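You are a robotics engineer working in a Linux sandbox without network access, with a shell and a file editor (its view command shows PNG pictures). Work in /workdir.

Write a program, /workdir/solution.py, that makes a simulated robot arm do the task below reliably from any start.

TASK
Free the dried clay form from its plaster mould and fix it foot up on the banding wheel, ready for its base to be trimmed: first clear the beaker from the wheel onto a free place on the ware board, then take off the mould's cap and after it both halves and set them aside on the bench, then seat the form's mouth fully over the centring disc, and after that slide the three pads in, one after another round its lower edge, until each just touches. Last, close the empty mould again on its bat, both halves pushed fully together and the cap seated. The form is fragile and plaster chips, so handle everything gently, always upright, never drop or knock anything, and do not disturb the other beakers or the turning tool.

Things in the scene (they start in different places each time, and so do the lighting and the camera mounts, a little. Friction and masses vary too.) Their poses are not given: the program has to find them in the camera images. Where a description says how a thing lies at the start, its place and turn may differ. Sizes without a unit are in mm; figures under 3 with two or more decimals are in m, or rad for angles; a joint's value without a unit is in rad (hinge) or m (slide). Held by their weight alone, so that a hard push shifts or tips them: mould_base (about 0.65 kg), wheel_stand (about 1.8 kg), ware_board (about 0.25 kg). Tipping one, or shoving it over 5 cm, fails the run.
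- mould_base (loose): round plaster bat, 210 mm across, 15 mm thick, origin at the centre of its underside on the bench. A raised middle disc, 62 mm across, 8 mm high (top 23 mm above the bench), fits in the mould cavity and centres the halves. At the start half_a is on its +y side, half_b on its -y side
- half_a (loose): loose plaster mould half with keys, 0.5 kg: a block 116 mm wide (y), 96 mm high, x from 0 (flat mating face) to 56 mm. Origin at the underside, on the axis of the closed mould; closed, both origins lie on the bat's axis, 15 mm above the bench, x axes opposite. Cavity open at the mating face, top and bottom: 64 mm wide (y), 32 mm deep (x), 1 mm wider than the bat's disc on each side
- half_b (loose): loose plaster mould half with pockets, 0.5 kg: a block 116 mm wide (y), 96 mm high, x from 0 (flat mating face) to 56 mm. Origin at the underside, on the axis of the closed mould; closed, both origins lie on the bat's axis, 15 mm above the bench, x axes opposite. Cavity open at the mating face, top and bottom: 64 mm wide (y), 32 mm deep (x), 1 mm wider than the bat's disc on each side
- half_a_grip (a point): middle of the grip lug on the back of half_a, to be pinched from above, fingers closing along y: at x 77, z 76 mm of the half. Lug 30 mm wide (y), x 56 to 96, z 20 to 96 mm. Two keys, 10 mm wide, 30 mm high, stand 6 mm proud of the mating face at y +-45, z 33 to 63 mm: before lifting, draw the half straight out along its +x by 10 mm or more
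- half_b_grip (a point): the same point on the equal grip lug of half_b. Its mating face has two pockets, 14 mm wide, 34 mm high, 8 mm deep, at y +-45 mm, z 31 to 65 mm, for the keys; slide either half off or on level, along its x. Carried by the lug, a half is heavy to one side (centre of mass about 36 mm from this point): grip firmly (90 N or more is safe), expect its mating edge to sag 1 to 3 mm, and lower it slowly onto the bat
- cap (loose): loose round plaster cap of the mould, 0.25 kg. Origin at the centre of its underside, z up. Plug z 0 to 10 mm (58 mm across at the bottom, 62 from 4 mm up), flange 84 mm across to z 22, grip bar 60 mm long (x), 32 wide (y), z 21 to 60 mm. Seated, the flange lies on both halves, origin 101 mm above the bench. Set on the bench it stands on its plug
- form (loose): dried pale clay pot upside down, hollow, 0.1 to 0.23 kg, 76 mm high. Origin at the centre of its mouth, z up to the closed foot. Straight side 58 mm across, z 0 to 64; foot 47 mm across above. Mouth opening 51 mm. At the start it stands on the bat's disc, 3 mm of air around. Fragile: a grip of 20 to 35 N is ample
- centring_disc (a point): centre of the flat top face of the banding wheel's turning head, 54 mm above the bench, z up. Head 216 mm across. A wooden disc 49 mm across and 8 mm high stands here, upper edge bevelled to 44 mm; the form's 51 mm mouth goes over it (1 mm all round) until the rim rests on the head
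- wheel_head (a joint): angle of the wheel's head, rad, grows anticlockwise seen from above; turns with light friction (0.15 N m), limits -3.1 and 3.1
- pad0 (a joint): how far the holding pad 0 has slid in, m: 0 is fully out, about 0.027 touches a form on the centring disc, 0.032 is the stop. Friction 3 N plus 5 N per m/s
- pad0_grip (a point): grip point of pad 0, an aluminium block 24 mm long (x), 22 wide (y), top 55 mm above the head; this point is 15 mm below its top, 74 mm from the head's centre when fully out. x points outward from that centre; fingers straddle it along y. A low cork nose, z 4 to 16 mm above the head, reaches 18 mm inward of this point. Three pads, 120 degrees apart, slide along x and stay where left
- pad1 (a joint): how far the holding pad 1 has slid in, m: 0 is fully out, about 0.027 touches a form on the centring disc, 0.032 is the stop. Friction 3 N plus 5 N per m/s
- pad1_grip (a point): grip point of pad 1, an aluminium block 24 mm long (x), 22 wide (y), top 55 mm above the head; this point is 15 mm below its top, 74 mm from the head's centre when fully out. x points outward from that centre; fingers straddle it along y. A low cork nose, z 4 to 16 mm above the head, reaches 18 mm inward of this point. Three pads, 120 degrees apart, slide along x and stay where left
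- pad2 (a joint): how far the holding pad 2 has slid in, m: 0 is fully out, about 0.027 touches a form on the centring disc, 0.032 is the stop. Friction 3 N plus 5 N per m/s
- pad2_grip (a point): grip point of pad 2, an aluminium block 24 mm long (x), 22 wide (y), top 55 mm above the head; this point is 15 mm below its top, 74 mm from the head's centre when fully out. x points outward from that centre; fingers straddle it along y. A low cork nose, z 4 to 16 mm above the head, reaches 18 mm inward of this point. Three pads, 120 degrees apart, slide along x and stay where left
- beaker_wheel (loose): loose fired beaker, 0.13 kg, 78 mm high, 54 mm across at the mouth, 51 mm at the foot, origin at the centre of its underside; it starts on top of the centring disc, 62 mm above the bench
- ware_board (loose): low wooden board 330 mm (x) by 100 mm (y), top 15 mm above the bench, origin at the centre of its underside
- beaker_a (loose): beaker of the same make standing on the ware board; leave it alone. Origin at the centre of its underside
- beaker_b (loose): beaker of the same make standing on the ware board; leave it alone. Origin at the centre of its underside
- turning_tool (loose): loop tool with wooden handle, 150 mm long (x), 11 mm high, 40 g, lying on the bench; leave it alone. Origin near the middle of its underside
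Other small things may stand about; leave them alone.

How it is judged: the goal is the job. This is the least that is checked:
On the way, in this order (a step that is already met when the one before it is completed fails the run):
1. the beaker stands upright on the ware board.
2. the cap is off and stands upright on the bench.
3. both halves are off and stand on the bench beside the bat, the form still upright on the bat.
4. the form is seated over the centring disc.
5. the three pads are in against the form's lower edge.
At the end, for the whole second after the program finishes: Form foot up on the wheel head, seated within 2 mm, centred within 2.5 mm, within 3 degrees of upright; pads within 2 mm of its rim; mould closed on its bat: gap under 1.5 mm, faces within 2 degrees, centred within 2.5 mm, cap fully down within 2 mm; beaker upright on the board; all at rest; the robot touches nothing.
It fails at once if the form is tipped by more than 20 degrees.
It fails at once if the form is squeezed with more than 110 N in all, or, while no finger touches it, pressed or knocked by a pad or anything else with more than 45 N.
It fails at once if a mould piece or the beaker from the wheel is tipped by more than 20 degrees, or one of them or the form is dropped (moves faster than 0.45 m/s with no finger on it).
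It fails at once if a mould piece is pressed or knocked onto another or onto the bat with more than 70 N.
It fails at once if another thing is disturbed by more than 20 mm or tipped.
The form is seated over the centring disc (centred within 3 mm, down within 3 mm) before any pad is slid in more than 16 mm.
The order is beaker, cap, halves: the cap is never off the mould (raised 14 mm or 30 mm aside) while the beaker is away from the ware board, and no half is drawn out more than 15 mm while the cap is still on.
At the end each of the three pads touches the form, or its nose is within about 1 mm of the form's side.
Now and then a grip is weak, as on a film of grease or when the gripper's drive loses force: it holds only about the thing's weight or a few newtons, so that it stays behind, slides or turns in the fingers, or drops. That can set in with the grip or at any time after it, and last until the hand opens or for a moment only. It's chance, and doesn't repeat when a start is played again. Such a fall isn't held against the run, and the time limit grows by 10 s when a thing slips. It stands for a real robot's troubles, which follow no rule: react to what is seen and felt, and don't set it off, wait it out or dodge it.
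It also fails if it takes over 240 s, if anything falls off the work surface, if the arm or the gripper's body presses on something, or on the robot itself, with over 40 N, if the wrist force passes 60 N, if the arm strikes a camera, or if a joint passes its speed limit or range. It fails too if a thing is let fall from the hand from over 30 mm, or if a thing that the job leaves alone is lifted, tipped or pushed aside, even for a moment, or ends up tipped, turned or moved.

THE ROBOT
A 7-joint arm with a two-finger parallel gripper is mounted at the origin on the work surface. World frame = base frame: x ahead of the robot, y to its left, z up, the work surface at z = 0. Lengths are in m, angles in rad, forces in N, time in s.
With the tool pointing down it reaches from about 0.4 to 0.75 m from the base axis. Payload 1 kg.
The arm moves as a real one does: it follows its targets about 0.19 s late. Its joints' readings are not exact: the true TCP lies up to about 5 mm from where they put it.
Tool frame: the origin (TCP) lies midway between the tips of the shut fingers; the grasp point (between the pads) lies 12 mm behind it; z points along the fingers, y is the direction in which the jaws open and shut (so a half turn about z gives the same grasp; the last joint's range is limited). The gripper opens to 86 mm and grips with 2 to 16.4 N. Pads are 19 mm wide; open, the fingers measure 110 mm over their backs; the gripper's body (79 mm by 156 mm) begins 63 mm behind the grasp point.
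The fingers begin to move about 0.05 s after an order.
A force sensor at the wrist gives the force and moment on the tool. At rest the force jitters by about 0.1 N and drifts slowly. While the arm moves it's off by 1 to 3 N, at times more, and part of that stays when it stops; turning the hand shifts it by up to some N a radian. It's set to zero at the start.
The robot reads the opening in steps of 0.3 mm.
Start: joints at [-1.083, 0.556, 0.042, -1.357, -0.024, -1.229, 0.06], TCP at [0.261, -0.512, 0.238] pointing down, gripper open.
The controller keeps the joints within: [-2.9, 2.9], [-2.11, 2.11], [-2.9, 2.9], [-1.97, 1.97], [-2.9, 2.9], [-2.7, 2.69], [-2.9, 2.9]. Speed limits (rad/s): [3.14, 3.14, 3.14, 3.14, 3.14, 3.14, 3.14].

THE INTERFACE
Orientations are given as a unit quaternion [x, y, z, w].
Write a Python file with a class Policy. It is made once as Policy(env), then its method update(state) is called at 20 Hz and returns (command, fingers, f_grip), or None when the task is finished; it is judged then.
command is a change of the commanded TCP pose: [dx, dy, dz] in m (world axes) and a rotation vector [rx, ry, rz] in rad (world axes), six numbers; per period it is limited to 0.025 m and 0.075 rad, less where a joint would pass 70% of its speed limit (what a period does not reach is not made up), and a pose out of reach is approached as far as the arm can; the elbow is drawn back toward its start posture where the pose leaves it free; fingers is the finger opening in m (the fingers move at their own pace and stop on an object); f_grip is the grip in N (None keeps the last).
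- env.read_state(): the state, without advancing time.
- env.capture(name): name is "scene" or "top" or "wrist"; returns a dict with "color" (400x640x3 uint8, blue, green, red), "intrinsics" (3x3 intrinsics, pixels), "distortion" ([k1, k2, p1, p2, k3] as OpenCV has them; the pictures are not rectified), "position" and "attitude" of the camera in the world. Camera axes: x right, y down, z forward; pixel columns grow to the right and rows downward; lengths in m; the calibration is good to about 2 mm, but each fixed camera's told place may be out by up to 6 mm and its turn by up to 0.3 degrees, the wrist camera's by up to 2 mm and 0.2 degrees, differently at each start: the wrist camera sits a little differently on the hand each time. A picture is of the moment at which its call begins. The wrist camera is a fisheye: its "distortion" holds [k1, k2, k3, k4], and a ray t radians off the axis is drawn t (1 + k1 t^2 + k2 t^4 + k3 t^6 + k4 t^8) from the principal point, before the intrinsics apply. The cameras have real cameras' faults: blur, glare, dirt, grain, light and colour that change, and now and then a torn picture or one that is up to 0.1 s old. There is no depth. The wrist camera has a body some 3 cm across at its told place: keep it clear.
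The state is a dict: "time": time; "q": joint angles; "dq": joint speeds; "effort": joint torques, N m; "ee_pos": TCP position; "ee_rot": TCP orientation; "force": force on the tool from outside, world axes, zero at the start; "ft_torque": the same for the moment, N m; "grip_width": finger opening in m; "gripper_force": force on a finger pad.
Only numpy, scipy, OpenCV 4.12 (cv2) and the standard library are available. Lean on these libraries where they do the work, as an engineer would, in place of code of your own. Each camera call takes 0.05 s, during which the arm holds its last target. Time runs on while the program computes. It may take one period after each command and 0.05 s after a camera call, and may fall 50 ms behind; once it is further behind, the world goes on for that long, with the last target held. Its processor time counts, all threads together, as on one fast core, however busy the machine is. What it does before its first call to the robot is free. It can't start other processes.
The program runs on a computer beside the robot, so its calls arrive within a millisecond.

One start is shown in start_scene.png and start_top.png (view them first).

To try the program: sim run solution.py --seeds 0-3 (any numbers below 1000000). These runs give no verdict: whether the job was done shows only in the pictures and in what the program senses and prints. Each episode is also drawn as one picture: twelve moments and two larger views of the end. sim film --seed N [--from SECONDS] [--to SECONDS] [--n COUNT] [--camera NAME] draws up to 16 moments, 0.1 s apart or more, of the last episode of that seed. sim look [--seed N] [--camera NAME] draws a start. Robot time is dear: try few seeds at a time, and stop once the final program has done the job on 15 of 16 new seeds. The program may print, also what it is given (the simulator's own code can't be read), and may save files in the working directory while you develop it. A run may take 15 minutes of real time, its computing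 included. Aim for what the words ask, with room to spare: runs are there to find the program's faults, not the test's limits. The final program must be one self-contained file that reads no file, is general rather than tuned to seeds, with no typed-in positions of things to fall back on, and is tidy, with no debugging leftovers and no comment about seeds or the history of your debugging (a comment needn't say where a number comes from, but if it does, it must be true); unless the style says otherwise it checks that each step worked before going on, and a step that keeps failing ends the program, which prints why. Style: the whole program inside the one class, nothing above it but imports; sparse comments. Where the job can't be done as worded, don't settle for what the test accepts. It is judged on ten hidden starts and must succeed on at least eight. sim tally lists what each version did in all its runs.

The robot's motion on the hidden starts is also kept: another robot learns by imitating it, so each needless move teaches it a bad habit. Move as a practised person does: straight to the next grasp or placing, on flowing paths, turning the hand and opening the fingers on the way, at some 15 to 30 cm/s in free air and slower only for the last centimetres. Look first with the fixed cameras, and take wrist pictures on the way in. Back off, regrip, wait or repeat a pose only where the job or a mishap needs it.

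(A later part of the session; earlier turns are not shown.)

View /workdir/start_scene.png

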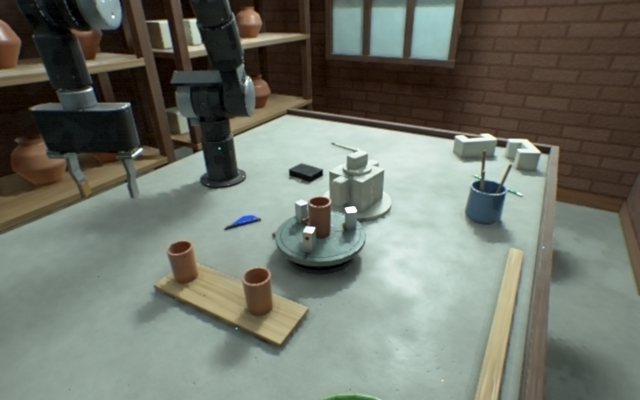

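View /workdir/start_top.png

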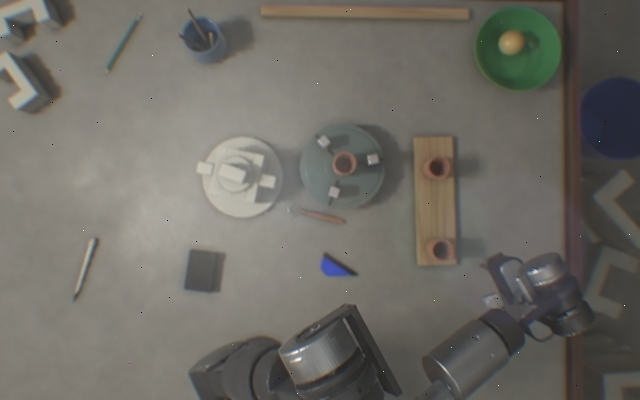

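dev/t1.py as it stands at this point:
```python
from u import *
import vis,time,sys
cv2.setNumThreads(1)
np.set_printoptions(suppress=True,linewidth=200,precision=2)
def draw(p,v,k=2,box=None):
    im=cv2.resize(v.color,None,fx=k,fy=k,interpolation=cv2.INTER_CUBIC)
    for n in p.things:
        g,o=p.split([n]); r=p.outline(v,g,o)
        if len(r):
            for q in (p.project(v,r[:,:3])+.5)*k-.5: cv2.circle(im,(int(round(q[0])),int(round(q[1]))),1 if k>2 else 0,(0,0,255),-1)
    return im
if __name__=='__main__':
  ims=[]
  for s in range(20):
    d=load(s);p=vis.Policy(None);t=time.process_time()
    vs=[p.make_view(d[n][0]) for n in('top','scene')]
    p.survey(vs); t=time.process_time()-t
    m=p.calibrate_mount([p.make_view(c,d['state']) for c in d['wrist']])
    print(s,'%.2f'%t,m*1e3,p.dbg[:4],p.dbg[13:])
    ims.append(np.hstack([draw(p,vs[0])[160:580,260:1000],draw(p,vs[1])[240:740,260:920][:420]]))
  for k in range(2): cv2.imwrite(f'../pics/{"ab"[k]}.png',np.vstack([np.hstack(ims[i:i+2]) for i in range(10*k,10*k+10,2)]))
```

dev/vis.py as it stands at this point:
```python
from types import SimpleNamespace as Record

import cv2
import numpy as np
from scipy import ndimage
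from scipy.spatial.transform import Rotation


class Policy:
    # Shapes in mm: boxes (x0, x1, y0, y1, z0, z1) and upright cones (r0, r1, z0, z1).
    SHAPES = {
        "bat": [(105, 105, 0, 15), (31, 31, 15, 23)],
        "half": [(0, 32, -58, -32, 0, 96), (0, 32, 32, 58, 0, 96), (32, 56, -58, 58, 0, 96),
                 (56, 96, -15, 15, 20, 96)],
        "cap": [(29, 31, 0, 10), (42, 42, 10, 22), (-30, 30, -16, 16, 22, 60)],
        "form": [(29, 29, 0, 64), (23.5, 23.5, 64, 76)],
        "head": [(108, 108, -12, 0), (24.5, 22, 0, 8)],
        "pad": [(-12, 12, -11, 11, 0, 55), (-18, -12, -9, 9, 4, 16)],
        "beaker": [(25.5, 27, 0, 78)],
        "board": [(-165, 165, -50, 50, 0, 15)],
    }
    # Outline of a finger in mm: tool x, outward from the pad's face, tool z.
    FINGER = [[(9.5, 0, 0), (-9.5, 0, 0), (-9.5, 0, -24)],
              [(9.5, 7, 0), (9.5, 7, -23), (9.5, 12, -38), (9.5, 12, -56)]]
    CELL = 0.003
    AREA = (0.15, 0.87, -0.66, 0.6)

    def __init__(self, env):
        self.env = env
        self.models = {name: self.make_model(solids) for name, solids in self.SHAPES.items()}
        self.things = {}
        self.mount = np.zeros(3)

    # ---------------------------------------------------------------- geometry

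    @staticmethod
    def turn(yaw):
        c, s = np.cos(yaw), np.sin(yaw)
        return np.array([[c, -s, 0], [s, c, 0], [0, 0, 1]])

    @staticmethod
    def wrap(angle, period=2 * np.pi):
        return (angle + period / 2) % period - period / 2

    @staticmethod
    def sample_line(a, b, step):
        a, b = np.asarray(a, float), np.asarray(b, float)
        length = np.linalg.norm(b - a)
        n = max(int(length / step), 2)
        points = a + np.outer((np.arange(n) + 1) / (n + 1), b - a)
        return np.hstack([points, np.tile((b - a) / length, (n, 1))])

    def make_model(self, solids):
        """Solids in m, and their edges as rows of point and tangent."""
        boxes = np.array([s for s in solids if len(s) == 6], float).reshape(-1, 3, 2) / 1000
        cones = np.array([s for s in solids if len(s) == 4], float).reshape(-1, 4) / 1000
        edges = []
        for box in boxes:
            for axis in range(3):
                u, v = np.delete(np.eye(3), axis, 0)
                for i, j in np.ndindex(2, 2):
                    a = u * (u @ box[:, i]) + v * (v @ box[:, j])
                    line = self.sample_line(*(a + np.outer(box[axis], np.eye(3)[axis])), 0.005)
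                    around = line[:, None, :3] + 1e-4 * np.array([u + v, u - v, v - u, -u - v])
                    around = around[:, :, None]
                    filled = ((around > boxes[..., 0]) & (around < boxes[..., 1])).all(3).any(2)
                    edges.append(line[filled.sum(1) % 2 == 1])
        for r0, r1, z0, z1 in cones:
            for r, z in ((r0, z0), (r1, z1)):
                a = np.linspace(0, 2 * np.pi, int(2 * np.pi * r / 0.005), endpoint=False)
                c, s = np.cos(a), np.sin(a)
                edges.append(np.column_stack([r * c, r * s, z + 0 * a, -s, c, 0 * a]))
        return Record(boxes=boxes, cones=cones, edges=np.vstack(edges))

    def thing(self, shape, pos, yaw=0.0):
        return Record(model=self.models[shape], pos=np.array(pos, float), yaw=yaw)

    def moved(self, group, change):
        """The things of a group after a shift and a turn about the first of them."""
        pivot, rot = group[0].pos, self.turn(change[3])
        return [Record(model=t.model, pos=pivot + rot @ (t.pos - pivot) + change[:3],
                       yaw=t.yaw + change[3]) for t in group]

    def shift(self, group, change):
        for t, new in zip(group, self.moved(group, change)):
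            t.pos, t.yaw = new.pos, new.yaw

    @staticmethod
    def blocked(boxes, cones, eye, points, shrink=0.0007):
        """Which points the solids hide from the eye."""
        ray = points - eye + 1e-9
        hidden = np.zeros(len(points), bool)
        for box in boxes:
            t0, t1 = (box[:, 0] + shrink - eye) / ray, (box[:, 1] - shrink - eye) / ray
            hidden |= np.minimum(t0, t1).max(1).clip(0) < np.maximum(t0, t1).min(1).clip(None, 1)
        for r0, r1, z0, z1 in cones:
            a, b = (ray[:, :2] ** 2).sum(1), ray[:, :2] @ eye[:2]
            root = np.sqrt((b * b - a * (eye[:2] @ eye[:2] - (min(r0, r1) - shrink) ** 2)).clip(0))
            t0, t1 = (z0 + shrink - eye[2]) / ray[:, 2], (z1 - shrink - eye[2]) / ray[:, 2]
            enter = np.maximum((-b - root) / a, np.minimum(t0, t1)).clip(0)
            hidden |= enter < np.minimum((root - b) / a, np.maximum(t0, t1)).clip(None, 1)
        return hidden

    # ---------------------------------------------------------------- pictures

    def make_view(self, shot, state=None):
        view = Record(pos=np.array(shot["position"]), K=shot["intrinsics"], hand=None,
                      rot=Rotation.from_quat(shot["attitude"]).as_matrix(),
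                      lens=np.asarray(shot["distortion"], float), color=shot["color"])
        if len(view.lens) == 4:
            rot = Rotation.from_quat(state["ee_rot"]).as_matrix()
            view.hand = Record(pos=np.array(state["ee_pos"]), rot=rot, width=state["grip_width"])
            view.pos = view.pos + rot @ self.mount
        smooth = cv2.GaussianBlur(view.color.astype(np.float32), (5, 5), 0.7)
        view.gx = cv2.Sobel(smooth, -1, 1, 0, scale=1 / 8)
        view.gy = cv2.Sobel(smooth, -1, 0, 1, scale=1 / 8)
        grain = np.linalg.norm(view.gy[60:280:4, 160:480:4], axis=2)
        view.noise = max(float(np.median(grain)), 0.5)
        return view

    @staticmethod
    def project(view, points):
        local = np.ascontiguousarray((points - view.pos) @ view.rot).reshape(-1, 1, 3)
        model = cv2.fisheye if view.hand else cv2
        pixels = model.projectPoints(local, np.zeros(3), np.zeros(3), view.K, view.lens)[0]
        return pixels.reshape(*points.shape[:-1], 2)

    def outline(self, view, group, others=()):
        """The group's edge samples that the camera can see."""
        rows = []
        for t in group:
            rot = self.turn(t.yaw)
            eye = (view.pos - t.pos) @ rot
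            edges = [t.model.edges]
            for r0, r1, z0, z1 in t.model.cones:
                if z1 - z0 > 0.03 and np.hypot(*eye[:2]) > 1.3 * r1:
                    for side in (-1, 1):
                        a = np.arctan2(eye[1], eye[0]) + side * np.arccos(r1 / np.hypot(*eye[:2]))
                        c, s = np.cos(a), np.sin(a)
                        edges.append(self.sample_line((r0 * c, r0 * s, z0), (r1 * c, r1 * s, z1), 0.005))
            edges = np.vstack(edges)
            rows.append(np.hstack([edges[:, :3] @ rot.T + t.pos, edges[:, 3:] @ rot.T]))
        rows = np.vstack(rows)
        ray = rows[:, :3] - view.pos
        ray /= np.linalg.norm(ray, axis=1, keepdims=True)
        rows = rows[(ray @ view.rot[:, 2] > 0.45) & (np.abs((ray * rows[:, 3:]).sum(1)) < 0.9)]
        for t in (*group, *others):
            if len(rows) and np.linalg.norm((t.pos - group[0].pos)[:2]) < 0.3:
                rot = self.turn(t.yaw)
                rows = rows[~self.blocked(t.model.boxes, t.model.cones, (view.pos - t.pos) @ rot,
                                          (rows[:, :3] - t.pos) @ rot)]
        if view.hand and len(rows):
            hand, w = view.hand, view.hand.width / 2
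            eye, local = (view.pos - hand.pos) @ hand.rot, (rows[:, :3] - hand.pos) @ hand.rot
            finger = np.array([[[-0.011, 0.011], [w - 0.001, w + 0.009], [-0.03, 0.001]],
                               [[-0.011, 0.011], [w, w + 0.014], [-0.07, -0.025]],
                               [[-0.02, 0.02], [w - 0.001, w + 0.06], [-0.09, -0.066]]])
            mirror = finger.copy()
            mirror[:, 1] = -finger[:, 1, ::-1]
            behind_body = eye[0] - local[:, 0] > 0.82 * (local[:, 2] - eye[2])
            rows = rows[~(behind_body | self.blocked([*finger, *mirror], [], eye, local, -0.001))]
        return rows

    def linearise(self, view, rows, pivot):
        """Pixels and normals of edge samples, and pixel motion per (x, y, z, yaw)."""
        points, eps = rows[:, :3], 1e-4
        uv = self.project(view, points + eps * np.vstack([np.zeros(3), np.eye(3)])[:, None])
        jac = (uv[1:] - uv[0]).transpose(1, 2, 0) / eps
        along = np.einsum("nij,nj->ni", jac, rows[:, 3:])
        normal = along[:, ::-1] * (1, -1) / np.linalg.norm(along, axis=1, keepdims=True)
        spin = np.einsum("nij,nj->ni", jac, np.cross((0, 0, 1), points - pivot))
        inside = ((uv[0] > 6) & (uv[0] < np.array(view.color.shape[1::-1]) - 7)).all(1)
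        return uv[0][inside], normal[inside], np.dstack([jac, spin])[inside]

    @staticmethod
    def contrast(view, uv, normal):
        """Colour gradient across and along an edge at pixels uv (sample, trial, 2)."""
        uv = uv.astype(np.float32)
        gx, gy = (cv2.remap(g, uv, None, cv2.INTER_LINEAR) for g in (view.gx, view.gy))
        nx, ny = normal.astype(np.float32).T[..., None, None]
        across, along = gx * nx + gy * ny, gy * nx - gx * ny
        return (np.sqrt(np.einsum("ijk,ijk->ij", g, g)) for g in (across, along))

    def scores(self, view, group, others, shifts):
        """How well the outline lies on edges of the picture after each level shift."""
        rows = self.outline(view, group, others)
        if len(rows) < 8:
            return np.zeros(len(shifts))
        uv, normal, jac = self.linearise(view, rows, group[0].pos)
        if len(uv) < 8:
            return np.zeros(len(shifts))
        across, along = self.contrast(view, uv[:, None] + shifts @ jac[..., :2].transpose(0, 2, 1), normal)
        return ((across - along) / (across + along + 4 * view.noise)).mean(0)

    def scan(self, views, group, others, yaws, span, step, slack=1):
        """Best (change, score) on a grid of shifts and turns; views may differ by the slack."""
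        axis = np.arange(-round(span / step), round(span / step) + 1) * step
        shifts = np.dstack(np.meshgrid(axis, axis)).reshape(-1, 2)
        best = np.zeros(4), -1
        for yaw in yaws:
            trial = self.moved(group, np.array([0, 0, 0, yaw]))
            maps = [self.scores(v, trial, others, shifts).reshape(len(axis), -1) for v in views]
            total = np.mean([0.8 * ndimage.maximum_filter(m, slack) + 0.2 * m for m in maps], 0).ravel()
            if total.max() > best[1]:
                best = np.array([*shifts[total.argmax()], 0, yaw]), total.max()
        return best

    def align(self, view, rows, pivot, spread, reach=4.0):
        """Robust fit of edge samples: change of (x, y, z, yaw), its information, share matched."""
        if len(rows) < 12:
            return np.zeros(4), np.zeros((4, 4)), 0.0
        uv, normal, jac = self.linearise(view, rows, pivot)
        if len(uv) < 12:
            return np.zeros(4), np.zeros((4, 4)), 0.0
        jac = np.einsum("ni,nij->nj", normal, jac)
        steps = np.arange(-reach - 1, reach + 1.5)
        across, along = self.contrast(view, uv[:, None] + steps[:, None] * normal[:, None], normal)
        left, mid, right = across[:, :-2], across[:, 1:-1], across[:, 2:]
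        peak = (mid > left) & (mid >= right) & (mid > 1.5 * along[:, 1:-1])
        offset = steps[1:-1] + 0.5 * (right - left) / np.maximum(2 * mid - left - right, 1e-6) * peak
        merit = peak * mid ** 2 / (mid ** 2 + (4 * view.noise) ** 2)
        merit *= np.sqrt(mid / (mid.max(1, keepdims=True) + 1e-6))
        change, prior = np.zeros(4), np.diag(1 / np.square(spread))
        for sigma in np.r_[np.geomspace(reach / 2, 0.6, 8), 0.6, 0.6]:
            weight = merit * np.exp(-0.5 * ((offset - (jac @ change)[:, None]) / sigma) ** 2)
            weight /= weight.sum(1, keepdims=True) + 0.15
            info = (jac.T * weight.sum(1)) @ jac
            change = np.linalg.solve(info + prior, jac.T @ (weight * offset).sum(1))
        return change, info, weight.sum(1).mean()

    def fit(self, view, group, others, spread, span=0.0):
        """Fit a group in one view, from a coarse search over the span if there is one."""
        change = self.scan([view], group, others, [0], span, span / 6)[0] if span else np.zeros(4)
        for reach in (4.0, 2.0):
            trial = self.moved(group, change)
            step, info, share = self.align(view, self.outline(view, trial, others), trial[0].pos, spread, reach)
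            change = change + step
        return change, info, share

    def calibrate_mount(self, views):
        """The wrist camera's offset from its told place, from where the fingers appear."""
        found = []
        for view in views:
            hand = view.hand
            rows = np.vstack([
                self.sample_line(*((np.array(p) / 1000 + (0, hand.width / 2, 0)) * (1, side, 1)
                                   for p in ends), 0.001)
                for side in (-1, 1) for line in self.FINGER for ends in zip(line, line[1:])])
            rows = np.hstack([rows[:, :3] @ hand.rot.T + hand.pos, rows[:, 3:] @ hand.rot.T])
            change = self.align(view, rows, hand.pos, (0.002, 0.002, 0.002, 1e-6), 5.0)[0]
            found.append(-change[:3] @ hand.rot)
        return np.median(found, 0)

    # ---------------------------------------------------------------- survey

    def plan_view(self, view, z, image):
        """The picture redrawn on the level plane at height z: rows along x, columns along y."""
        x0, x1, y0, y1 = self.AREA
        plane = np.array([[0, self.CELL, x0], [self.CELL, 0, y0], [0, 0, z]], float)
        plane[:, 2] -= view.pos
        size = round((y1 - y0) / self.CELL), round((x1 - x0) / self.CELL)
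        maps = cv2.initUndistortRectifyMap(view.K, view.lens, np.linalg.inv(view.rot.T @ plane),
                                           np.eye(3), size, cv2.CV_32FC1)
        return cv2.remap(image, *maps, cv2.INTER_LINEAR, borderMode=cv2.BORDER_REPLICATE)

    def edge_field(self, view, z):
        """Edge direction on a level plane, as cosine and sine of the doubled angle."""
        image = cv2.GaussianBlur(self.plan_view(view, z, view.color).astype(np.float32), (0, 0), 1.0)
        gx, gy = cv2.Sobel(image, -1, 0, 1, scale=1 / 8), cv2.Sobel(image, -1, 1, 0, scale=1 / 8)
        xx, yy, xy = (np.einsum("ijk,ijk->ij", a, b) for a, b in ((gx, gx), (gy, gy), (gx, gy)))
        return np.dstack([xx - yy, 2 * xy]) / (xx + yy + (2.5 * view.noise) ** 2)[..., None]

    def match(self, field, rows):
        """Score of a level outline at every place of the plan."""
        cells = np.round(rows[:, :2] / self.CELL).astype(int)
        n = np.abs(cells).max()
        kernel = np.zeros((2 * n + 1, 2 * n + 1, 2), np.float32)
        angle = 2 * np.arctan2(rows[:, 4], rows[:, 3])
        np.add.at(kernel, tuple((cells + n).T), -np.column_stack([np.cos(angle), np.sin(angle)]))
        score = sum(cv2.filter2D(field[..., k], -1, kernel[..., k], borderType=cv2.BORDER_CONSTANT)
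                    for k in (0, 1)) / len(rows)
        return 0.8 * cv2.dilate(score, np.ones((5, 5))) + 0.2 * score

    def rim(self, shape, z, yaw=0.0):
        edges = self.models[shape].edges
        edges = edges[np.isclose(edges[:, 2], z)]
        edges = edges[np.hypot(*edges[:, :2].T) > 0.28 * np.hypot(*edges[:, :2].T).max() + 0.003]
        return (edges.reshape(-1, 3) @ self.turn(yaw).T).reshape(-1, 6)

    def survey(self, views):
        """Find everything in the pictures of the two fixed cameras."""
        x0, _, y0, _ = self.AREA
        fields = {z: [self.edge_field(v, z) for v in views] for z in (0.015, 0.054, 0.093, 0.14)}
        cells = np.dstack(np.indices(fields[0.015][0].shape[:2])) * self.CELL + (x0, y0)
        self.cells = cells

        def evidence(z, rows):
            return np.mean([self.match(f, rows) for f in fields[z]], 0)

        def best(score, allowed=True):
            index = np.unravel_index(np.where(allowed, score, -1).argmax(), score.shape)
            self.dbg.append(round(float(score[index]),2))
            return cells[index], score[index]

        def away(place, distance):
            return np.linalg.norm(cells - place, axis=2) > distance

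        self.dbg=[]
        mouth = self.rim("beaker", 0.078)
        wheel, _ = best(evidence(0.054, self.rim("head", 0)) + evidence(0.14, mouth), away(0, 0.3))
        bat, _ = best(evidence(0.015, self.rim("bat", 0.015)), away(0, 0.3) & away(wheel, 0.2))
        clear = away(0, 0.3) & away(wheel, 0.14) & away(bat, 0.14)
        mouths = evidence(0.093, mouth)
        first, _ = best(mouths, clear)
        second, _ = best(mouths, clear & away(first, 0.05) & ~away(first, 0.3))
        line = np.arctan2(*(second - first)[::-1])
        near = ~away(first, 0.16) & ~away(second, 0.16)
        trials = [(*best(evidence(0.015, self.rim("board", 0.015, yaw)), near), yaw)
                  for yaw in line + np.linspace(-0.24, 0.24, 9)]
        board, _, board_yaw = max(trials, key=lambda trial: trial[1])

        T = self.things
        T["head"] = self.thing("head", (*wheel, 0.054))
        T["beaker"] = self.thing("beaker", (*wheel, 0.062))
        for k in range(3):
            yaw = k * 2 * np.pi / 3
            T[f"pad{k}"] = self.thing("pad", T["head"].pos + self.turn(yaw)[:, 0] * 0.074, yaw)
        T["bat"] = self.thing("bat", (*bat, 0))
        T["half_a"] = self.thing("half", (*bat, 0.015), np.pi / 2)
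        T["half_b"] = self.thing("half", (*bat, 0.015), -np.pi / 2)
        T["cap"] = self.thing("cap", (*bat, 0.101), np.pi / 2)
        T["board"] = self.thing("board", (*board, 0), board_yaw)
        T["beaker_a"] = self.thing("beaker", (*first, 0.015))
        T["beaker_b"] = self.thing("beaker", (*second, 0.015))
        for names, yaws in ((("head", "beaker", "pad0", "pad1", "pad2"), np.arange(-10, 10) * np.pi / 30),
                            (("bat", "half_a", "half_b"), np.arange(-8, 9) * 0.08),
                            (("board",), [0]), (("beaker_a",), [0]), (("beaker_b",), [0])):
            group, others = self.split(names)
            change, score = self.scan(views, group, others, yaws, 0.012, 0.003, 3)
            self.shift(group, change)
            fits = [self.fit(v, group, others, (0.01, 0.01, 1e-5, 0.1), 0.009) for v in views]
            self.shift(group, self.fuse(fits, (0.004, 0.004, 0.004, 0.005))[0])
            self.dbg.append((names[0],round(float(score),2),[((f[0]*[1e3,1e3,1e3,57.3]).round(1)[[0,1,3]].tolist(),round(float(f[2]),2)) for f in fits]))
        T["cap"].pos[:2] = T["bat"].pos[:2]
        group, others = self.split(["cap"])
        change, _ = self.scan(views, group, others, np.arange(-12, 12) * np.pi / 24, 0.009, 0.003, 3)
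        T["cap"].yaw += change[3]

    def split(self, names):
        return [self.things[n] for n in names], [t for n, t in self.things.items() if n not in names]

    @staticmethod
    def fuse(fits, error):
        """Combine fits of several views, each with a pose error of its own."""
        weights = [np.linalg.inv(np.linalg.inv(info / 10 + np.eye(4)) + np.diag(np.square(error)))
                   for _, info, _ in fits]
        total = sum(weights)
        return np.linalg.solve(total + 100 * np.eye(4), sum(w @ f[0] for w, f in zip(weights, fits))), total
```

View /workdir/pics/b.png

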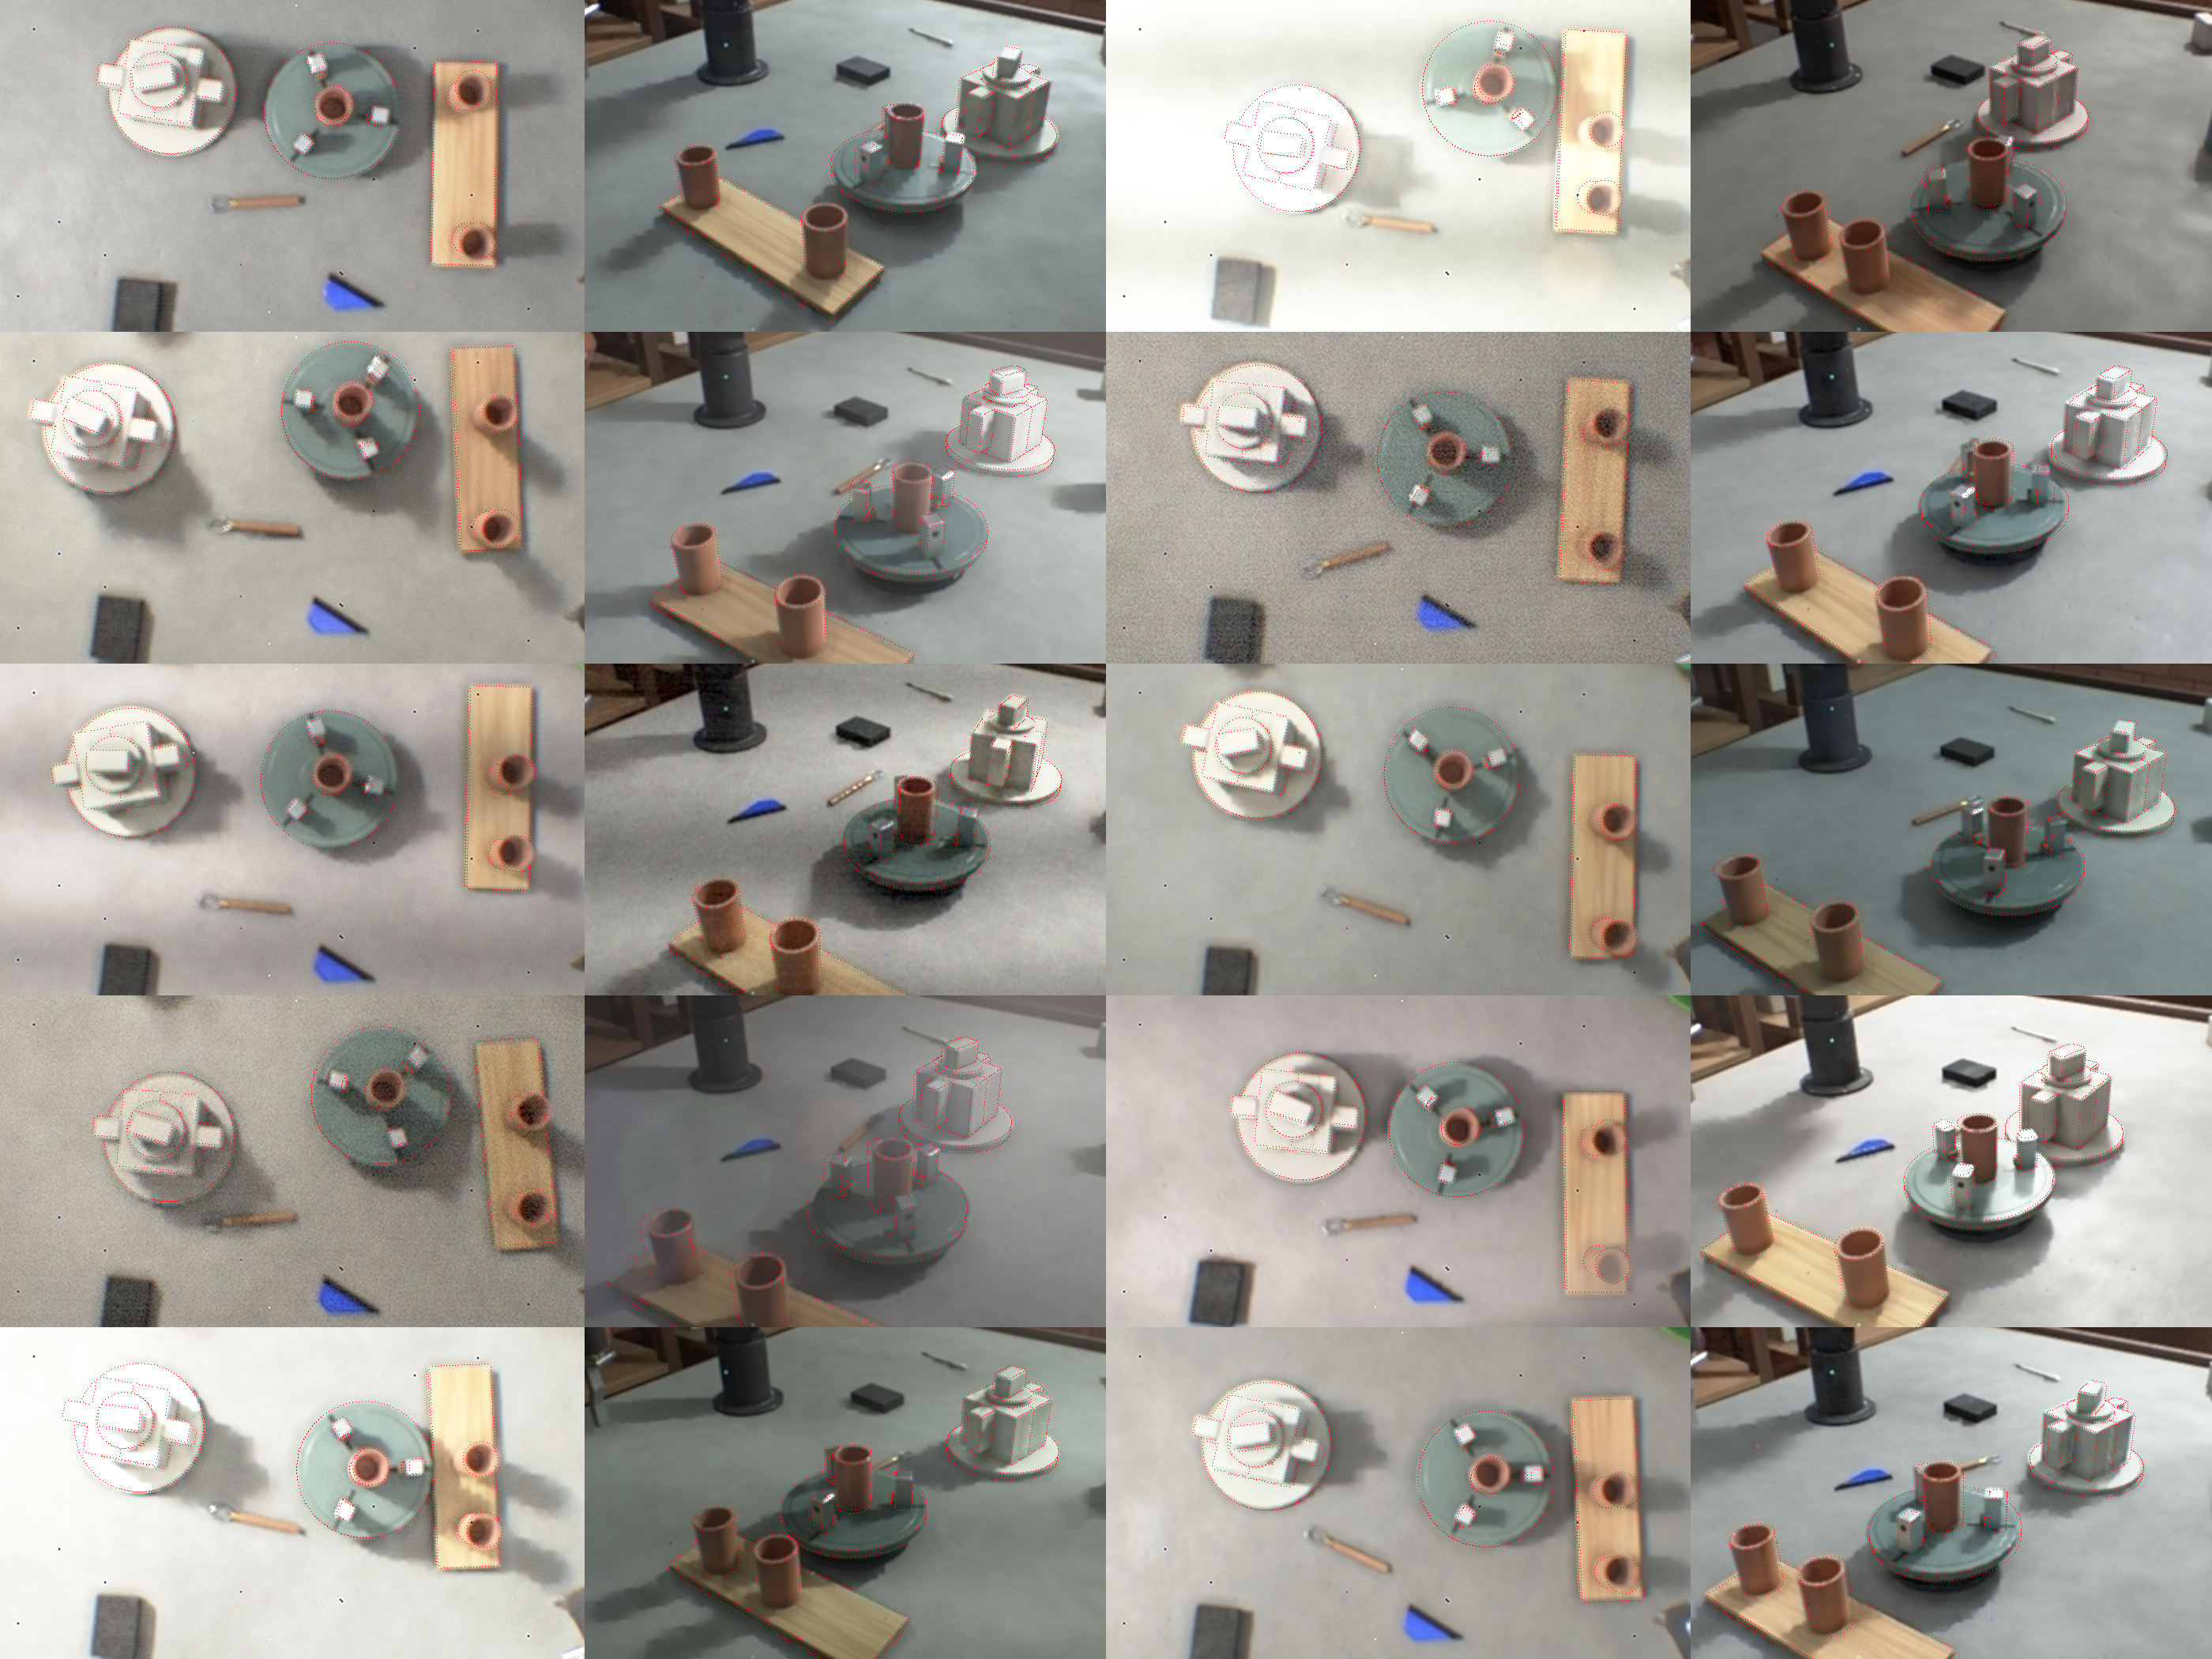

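```bash
cd /workdir/dev; python3 - <<'E'
import re
s=open('vis.py').read()
s=s.replace("[(9.5, 7, 0), (9.5, 7, -23), (9.5, 12, -38), (9.5, 12, -56)]]","[(10.4, 7.3, -1), (10.8, 6.7, -29), (11.7, 11.4, -50), (11.6, 10, -67)]]")
open('vis.py','w').write(s)
E
cat > t2.py <<'E'
from t1 import *
M=[]
for s in range(20):
    d=load(s);p=vis.Policy(None)
    m=[p.calibrate_mount([p.make_view(c,d['state'])])*1e3 for c in d['wrist']]; print(s,*m); M.append(m[0])
print(np.mean(M,0),np.std(M,0))
d=load(0);p=vis.Policy(None)
p.survey([p.make_view(d[n][0]) for n in('top','scene')])
log,pics=pickle.load(open('../data/ex1.pkl','rb'))
pics=[c for c in pics if c['name']=='wrist']
for c in pics: print(p.calibrate_mount([p.make_view(c,c['st'])])*1e3)
p.mount=p.calibrate_mount([p.make_view(c,d['state']) for c in d['wrist']])
ims=[]
for i,c in enumerate(pics):
    t=time.process_time()
    v=p.make_view(c,c['st'])
    for names in ([("head","pad0","pad1","pad2"),("beaker",)] if i<5 else [("bat","half_a","half_b"),("cap",)]):
        g,o=p.split(names)
        ch,info,sh=p.fit(v,g,o,(.01,.01,.003,.1),.012); p.shift(g,ch)
        print(i,names[0],g[0].pos*1e3,'%.1f'%np.degrees(g[0].yaw),'%.2f'%sh,np.sqrt(np.diag(np.linalg.inv(info+np.eye(4))))*[1e3,1e3,1e3,57],'%.3f'%(time.process_time()-t))
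    if i in(1,2,7,9,10,11): ims.append(draw(p,v,4)[200:1100,850:1750])
cv2.imwrite('../pics/a.png',np.vstack([np.hstack(ims[i:i+3]) for i in (0,3)]))
E
OPENBLAS_NUM_THREADS=1 python3 t2.py
```

View /workdir/pics/a.png

```text
0 [ 0.7  -0.87 -0.11] [ 0.68 -0.72 -0.06] [ 0.7  -0.78 -0.09]
1 [ 0.49  0.9  -0.97] [ 0.49  1.18 -0.97] [ 0.5   1.09 -1.03]
2 [ 1.13 -0.39 -0.75] [ 1.14 -0.45 -0.75] [ 1.11 -0.31 -0.74]
3 [-0.48 -0.26  0.26] [-0.49 -0.09  0.24] [-0.48 -0.13  0.24]
4 [-0.79 -0.32 -1.92] [-0.81 -0.07 -1.94] [-0.8  -0.15 -1.93]
5 [-1.68 -0.66 -1.38] [-1.71 -0.41 -1.33] [-1.7  -0.47 -1.32]
6 [-0.36 -0.67  1.23] [-0.34 -0.75  1.25] [-0.38 -0.55  1.19]
7 [-0.41  0.4   0.09] [-0.41  0.55  0.07] [-0.42  0.56  0.08]
8 [ 0.2   0.58 -0.13] [ 0.18  0.73 -0.2 ] [ 0.19  0.66 -0.17]
9 [-0.27 -1.   -0.01] [-0.26 -1.06 -0.01] [-0.28 -0.93 -0.  ]
10 [ 0.71  1.08 -1.53] [ 0.71  1.14 -1.51] [ 0.71  1.16 -1.51]
11 [ 1.18 -0.77 -0.99] [ 1.17 -0.52 -1.04] [ 1.18 -0.52 -1.04]
12 [-0.87 -0.15  0.55] [-0.89  0.09  0.51] [-0.89  0.03  0.52]
13 [-0.26 -1.19  0.5 ] [-0.27 -1.04  0.54] [-0.28 -0.95  0.54]
14 [ 0.54 -0.66 -0.22] [ 0.53 -0.59 -0.2 ] [ 0.53 -0.53 -0.32]
15 [-0.61  1.58  0.65] [-0.62  1.74  0.54] [-0.62  1.74  0.55]
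16 [0.71 0.19 0.51] [0.7  0.33 0.54] [0.7  0.33 0.55]
17 [-1.42  0.22  0.91] [-1.44  0.37  0.94] [-1.43  0.3   0.92]
18 [ 0.8  -0.41  0.58] [ 0.8  -0.25  0.53] [ 0.81 -0.25  0.54]
19 [ 0.21  0.91 -0.48] [ 0.2   1.06 -0.44] [ 0.2   0.99 -0.44]
[-0.02 -0.07 -0.16] [0.8  0.75 0.84]
[ 0.7  -0.95 -0.14]
[ 0.64 -0.92 -0.19]
[ 0.79 -0.86 -0.55]
[ 1.09 -1.1  -0.49]
[ 0.81 -0.94 -0.23]
[ 0.78 -0.89 -0.23]
[ 1.23  0.08 -2.15]
[ 0.76 -0.94 -0.21]
[ 0.71 -0.96 -0.25]
[ 0.78 -0.87 -0.16]
[ 0.69 -0.9  -0.04]
[ 0.25 -0.77  0.74]
[-1.29 -0.25  3.67]
[-4.33  0.44  8.15]
0 head [ 482.32 -273.28   48.58] 18.5 0.61 [0.17 0.17 0.46 0.16] 0.012
0 beaker [ 482.92 -272.7    57.77] 18.9 0.81 [ 0.46  0.29  1.45 57.  ] 0.016
1 head [ 482.2  -273.65   49.2 ] 18.7 0.58 [0.15 0.15 0.39 0.14] 0.012
1 beaker [ 482.72 -272.92   58.16] 18.9 0.79 [ 0.4   0.25  1.01 57.  ] 0.016
2 head [ 482.87 -274.98   49.39] 18.3 0.58 [0.15 0.17 0.36 0.14] 0.012
2 beaker [ 483.37 -274.23   57.44] 18.9 0.77 [ 0.25  0.39  1.02 57.  ] 0.016
3 head [ 482.93 -274.9    49.44] 18.3 0.60 [0.15 0.17 0.36 0.14] 0.012
3 beaker [ 483.38 -274.15   57.44] 18.9 0.81 [ 0.25  0.37  1.03 57.  ] 0.016
4 head [ 482.87 -275.3    49.63] 18.0 0.57 [0.16 0.19 0.4  0.18] 0.012
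4 beaker [ 483.3  -274.31   58.34] 18.9 0.79 [ 0.27  0.48  1.07 57.  ] 0.016
5 bat [543.21  56.44  -2.25] -13.5 0.59 [0.19 0.27 0.64 0.23] 0.013
5 cap [544.43  50.74 103.76] 75.4 0.50 [0.43 2.31 3.53 1.32] 0.017
6 bat [542.75  55.15   0.54] -13.1 0.62 [0.17 0.19 0.54 0.22] 0.012
6 cap [542.86  48.94 104.46] 76.0 0.29 [0.27 0.61 1.71 0.93] 0.017
7 bat [542.79  55.23  -1.52] -13.3 0.65 [0.17 0.19 0.52 0.17] 0.011
7 cap [543.3   55.14 106.25] 71.0 0.57 [0.24 0.24 1.25 1.07] 0.016
8 bat [542.71  54.46  -3.26] -13.6 0.65 [0.17 0.19 0.55 0.17] 0.012
8 cap [543.59  55.05 101.61] 70.3 0.50 [0.22 0.24 1.54 1.15] 0.018
9 bat [542.76  53.73  -2.53] -13.9 0.62 [0.15 0.16 0.42 0.14] 0.011
9 cap [543.74  56.64 100.53] 66.8 0.49 [0.19 0.24 0.76 0.94] 0.016
10 bat [543.02  54.    -3.56] -13.6 0.62 [0.14 0.18 0.42 0.14] 0.013
10 cap [542.17  53.35  94.82] 73.3 0.67 [0.15 0.21 0.77 0.65] 0.017
11 bat [542.96  53.98  -3.5 ] -13.6 0.60 [0.14 0.18 0.41 0.15] 0.012
11 cap [542.08  53.22  95.27] 72.8 0.62 [0.16 0.21 0.78 0.7 ] 0.017
12 bat [542.86  53.98  -3.24] -13.6 0.62 [0.14 0.19 0.43 0.14] 0.012
12 cap [542.    53.01  95.43] 73.3 0.66 [0.15 0.2  0.75 0.67] 0.017
13 bat [542.83  53.81  -3.37] -13.7 0.63 [0.14 0.18 0.41 0.15] 0.011
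13 cap [542.12  53.11  95.01] 72.3 0.68 [0.15 0.19 0.74 0.64] 0.015
```

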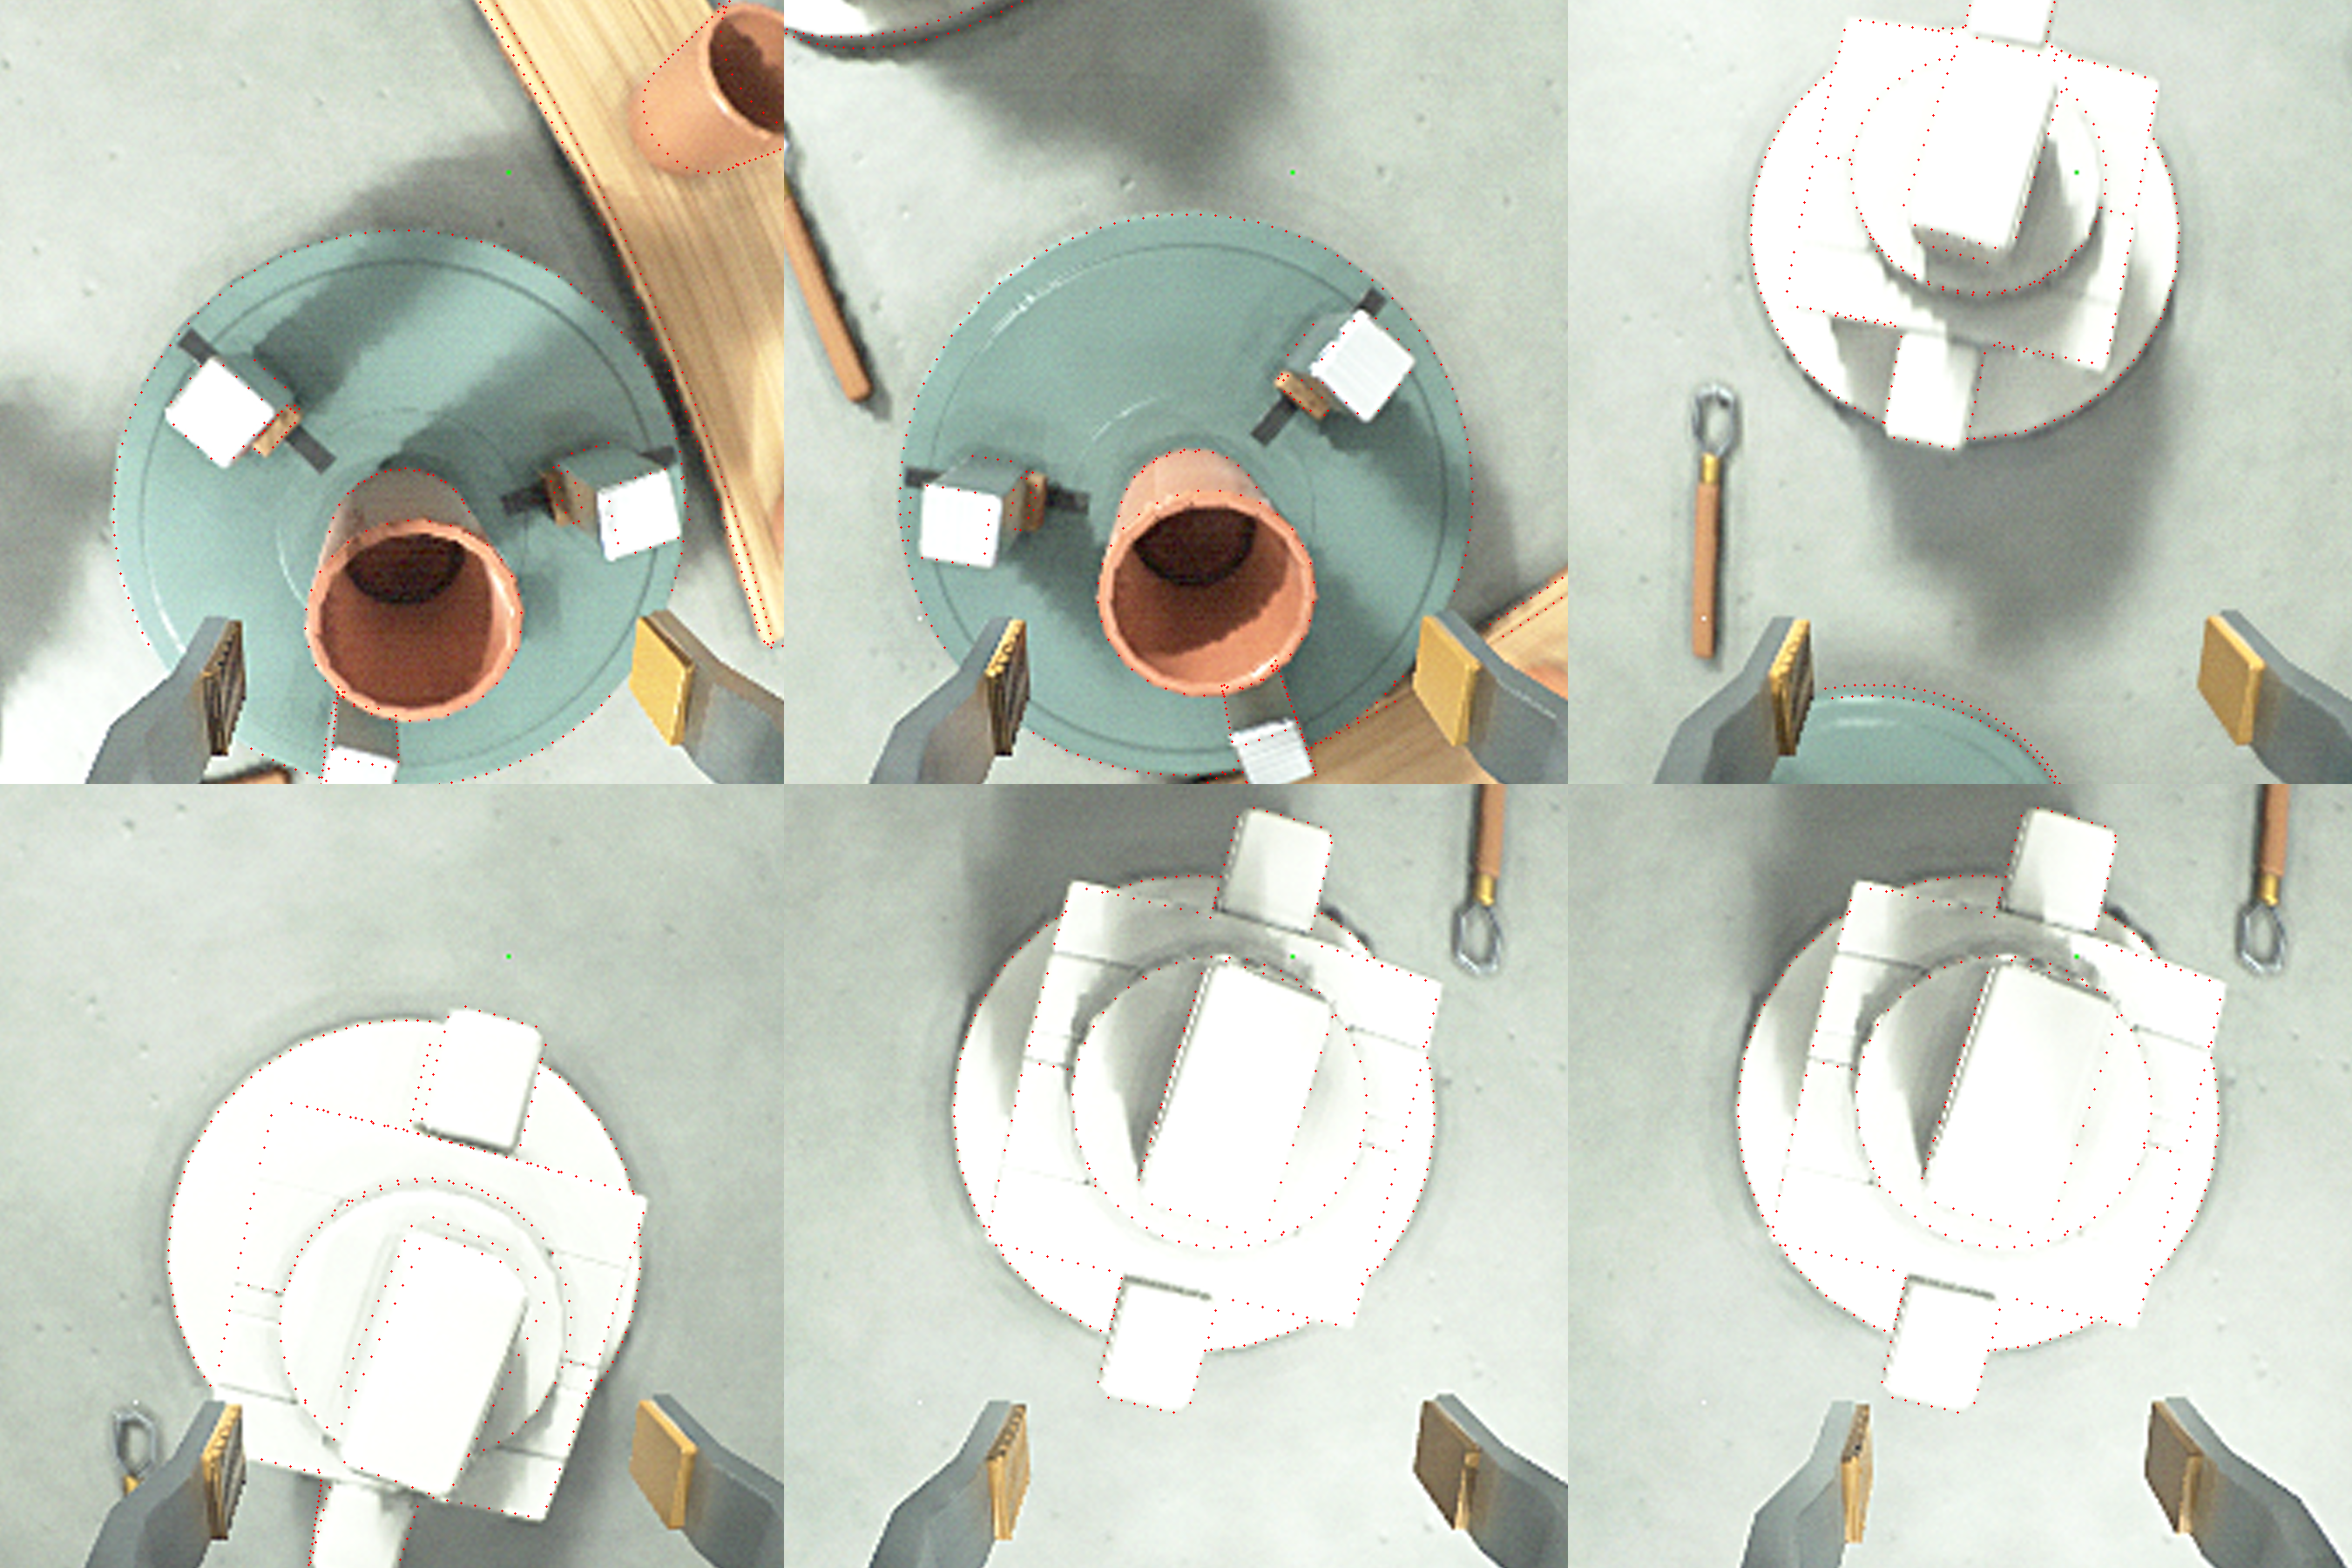

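```bash
cd /workdir/dev; cat > t3.py <<'E'
from t1 import *
ims=[]
for s in (0,1,2,6,9,11,12,16,18,14,8,13):
    d=load(s);p=vis.Policy(None)
    if s==0:
        for c in d['wrist']: print((c['position']-d['wrist'][0]['position'])*1e3)
    v=p.make_view(dict(d['top'][0],color=np.median([c['color'] for c in d['top']],0).astype(np.uint8)))
    pl=p.plan_view(v,.005,cv2.medianBlur(v.color,3))
    im=cv2.GaussianBlur(pl.astype(np.float32),(0,0),1.0)
    g=np.sqrt((cv2.Sobel(im,-1,1,0,scale=1/8)**2+cv2.Sobel(im,-1,0,1,scale=1/8)**2).mean(2))
    g=g/cv2.blur(im.mean(2),(25,25))
    o=pl.copy(); o[g>.025]=(0,255,255); o[g>.04]=(0,128,255); o[g>.06]=(0,0,255)
    ims.append(o[::-1,::-1])
cv2.imwrite('../pics/a.png',np.vstack([np.hstack(ims[i:i+4]) for i in range(0,12,4)]))
E
python3 t3.py
```

View /workdir/pics/a.png

```text
[0. 0. 0.]
[0.14 0.06 0.  ]
[0.08 0.04 0.01]
```

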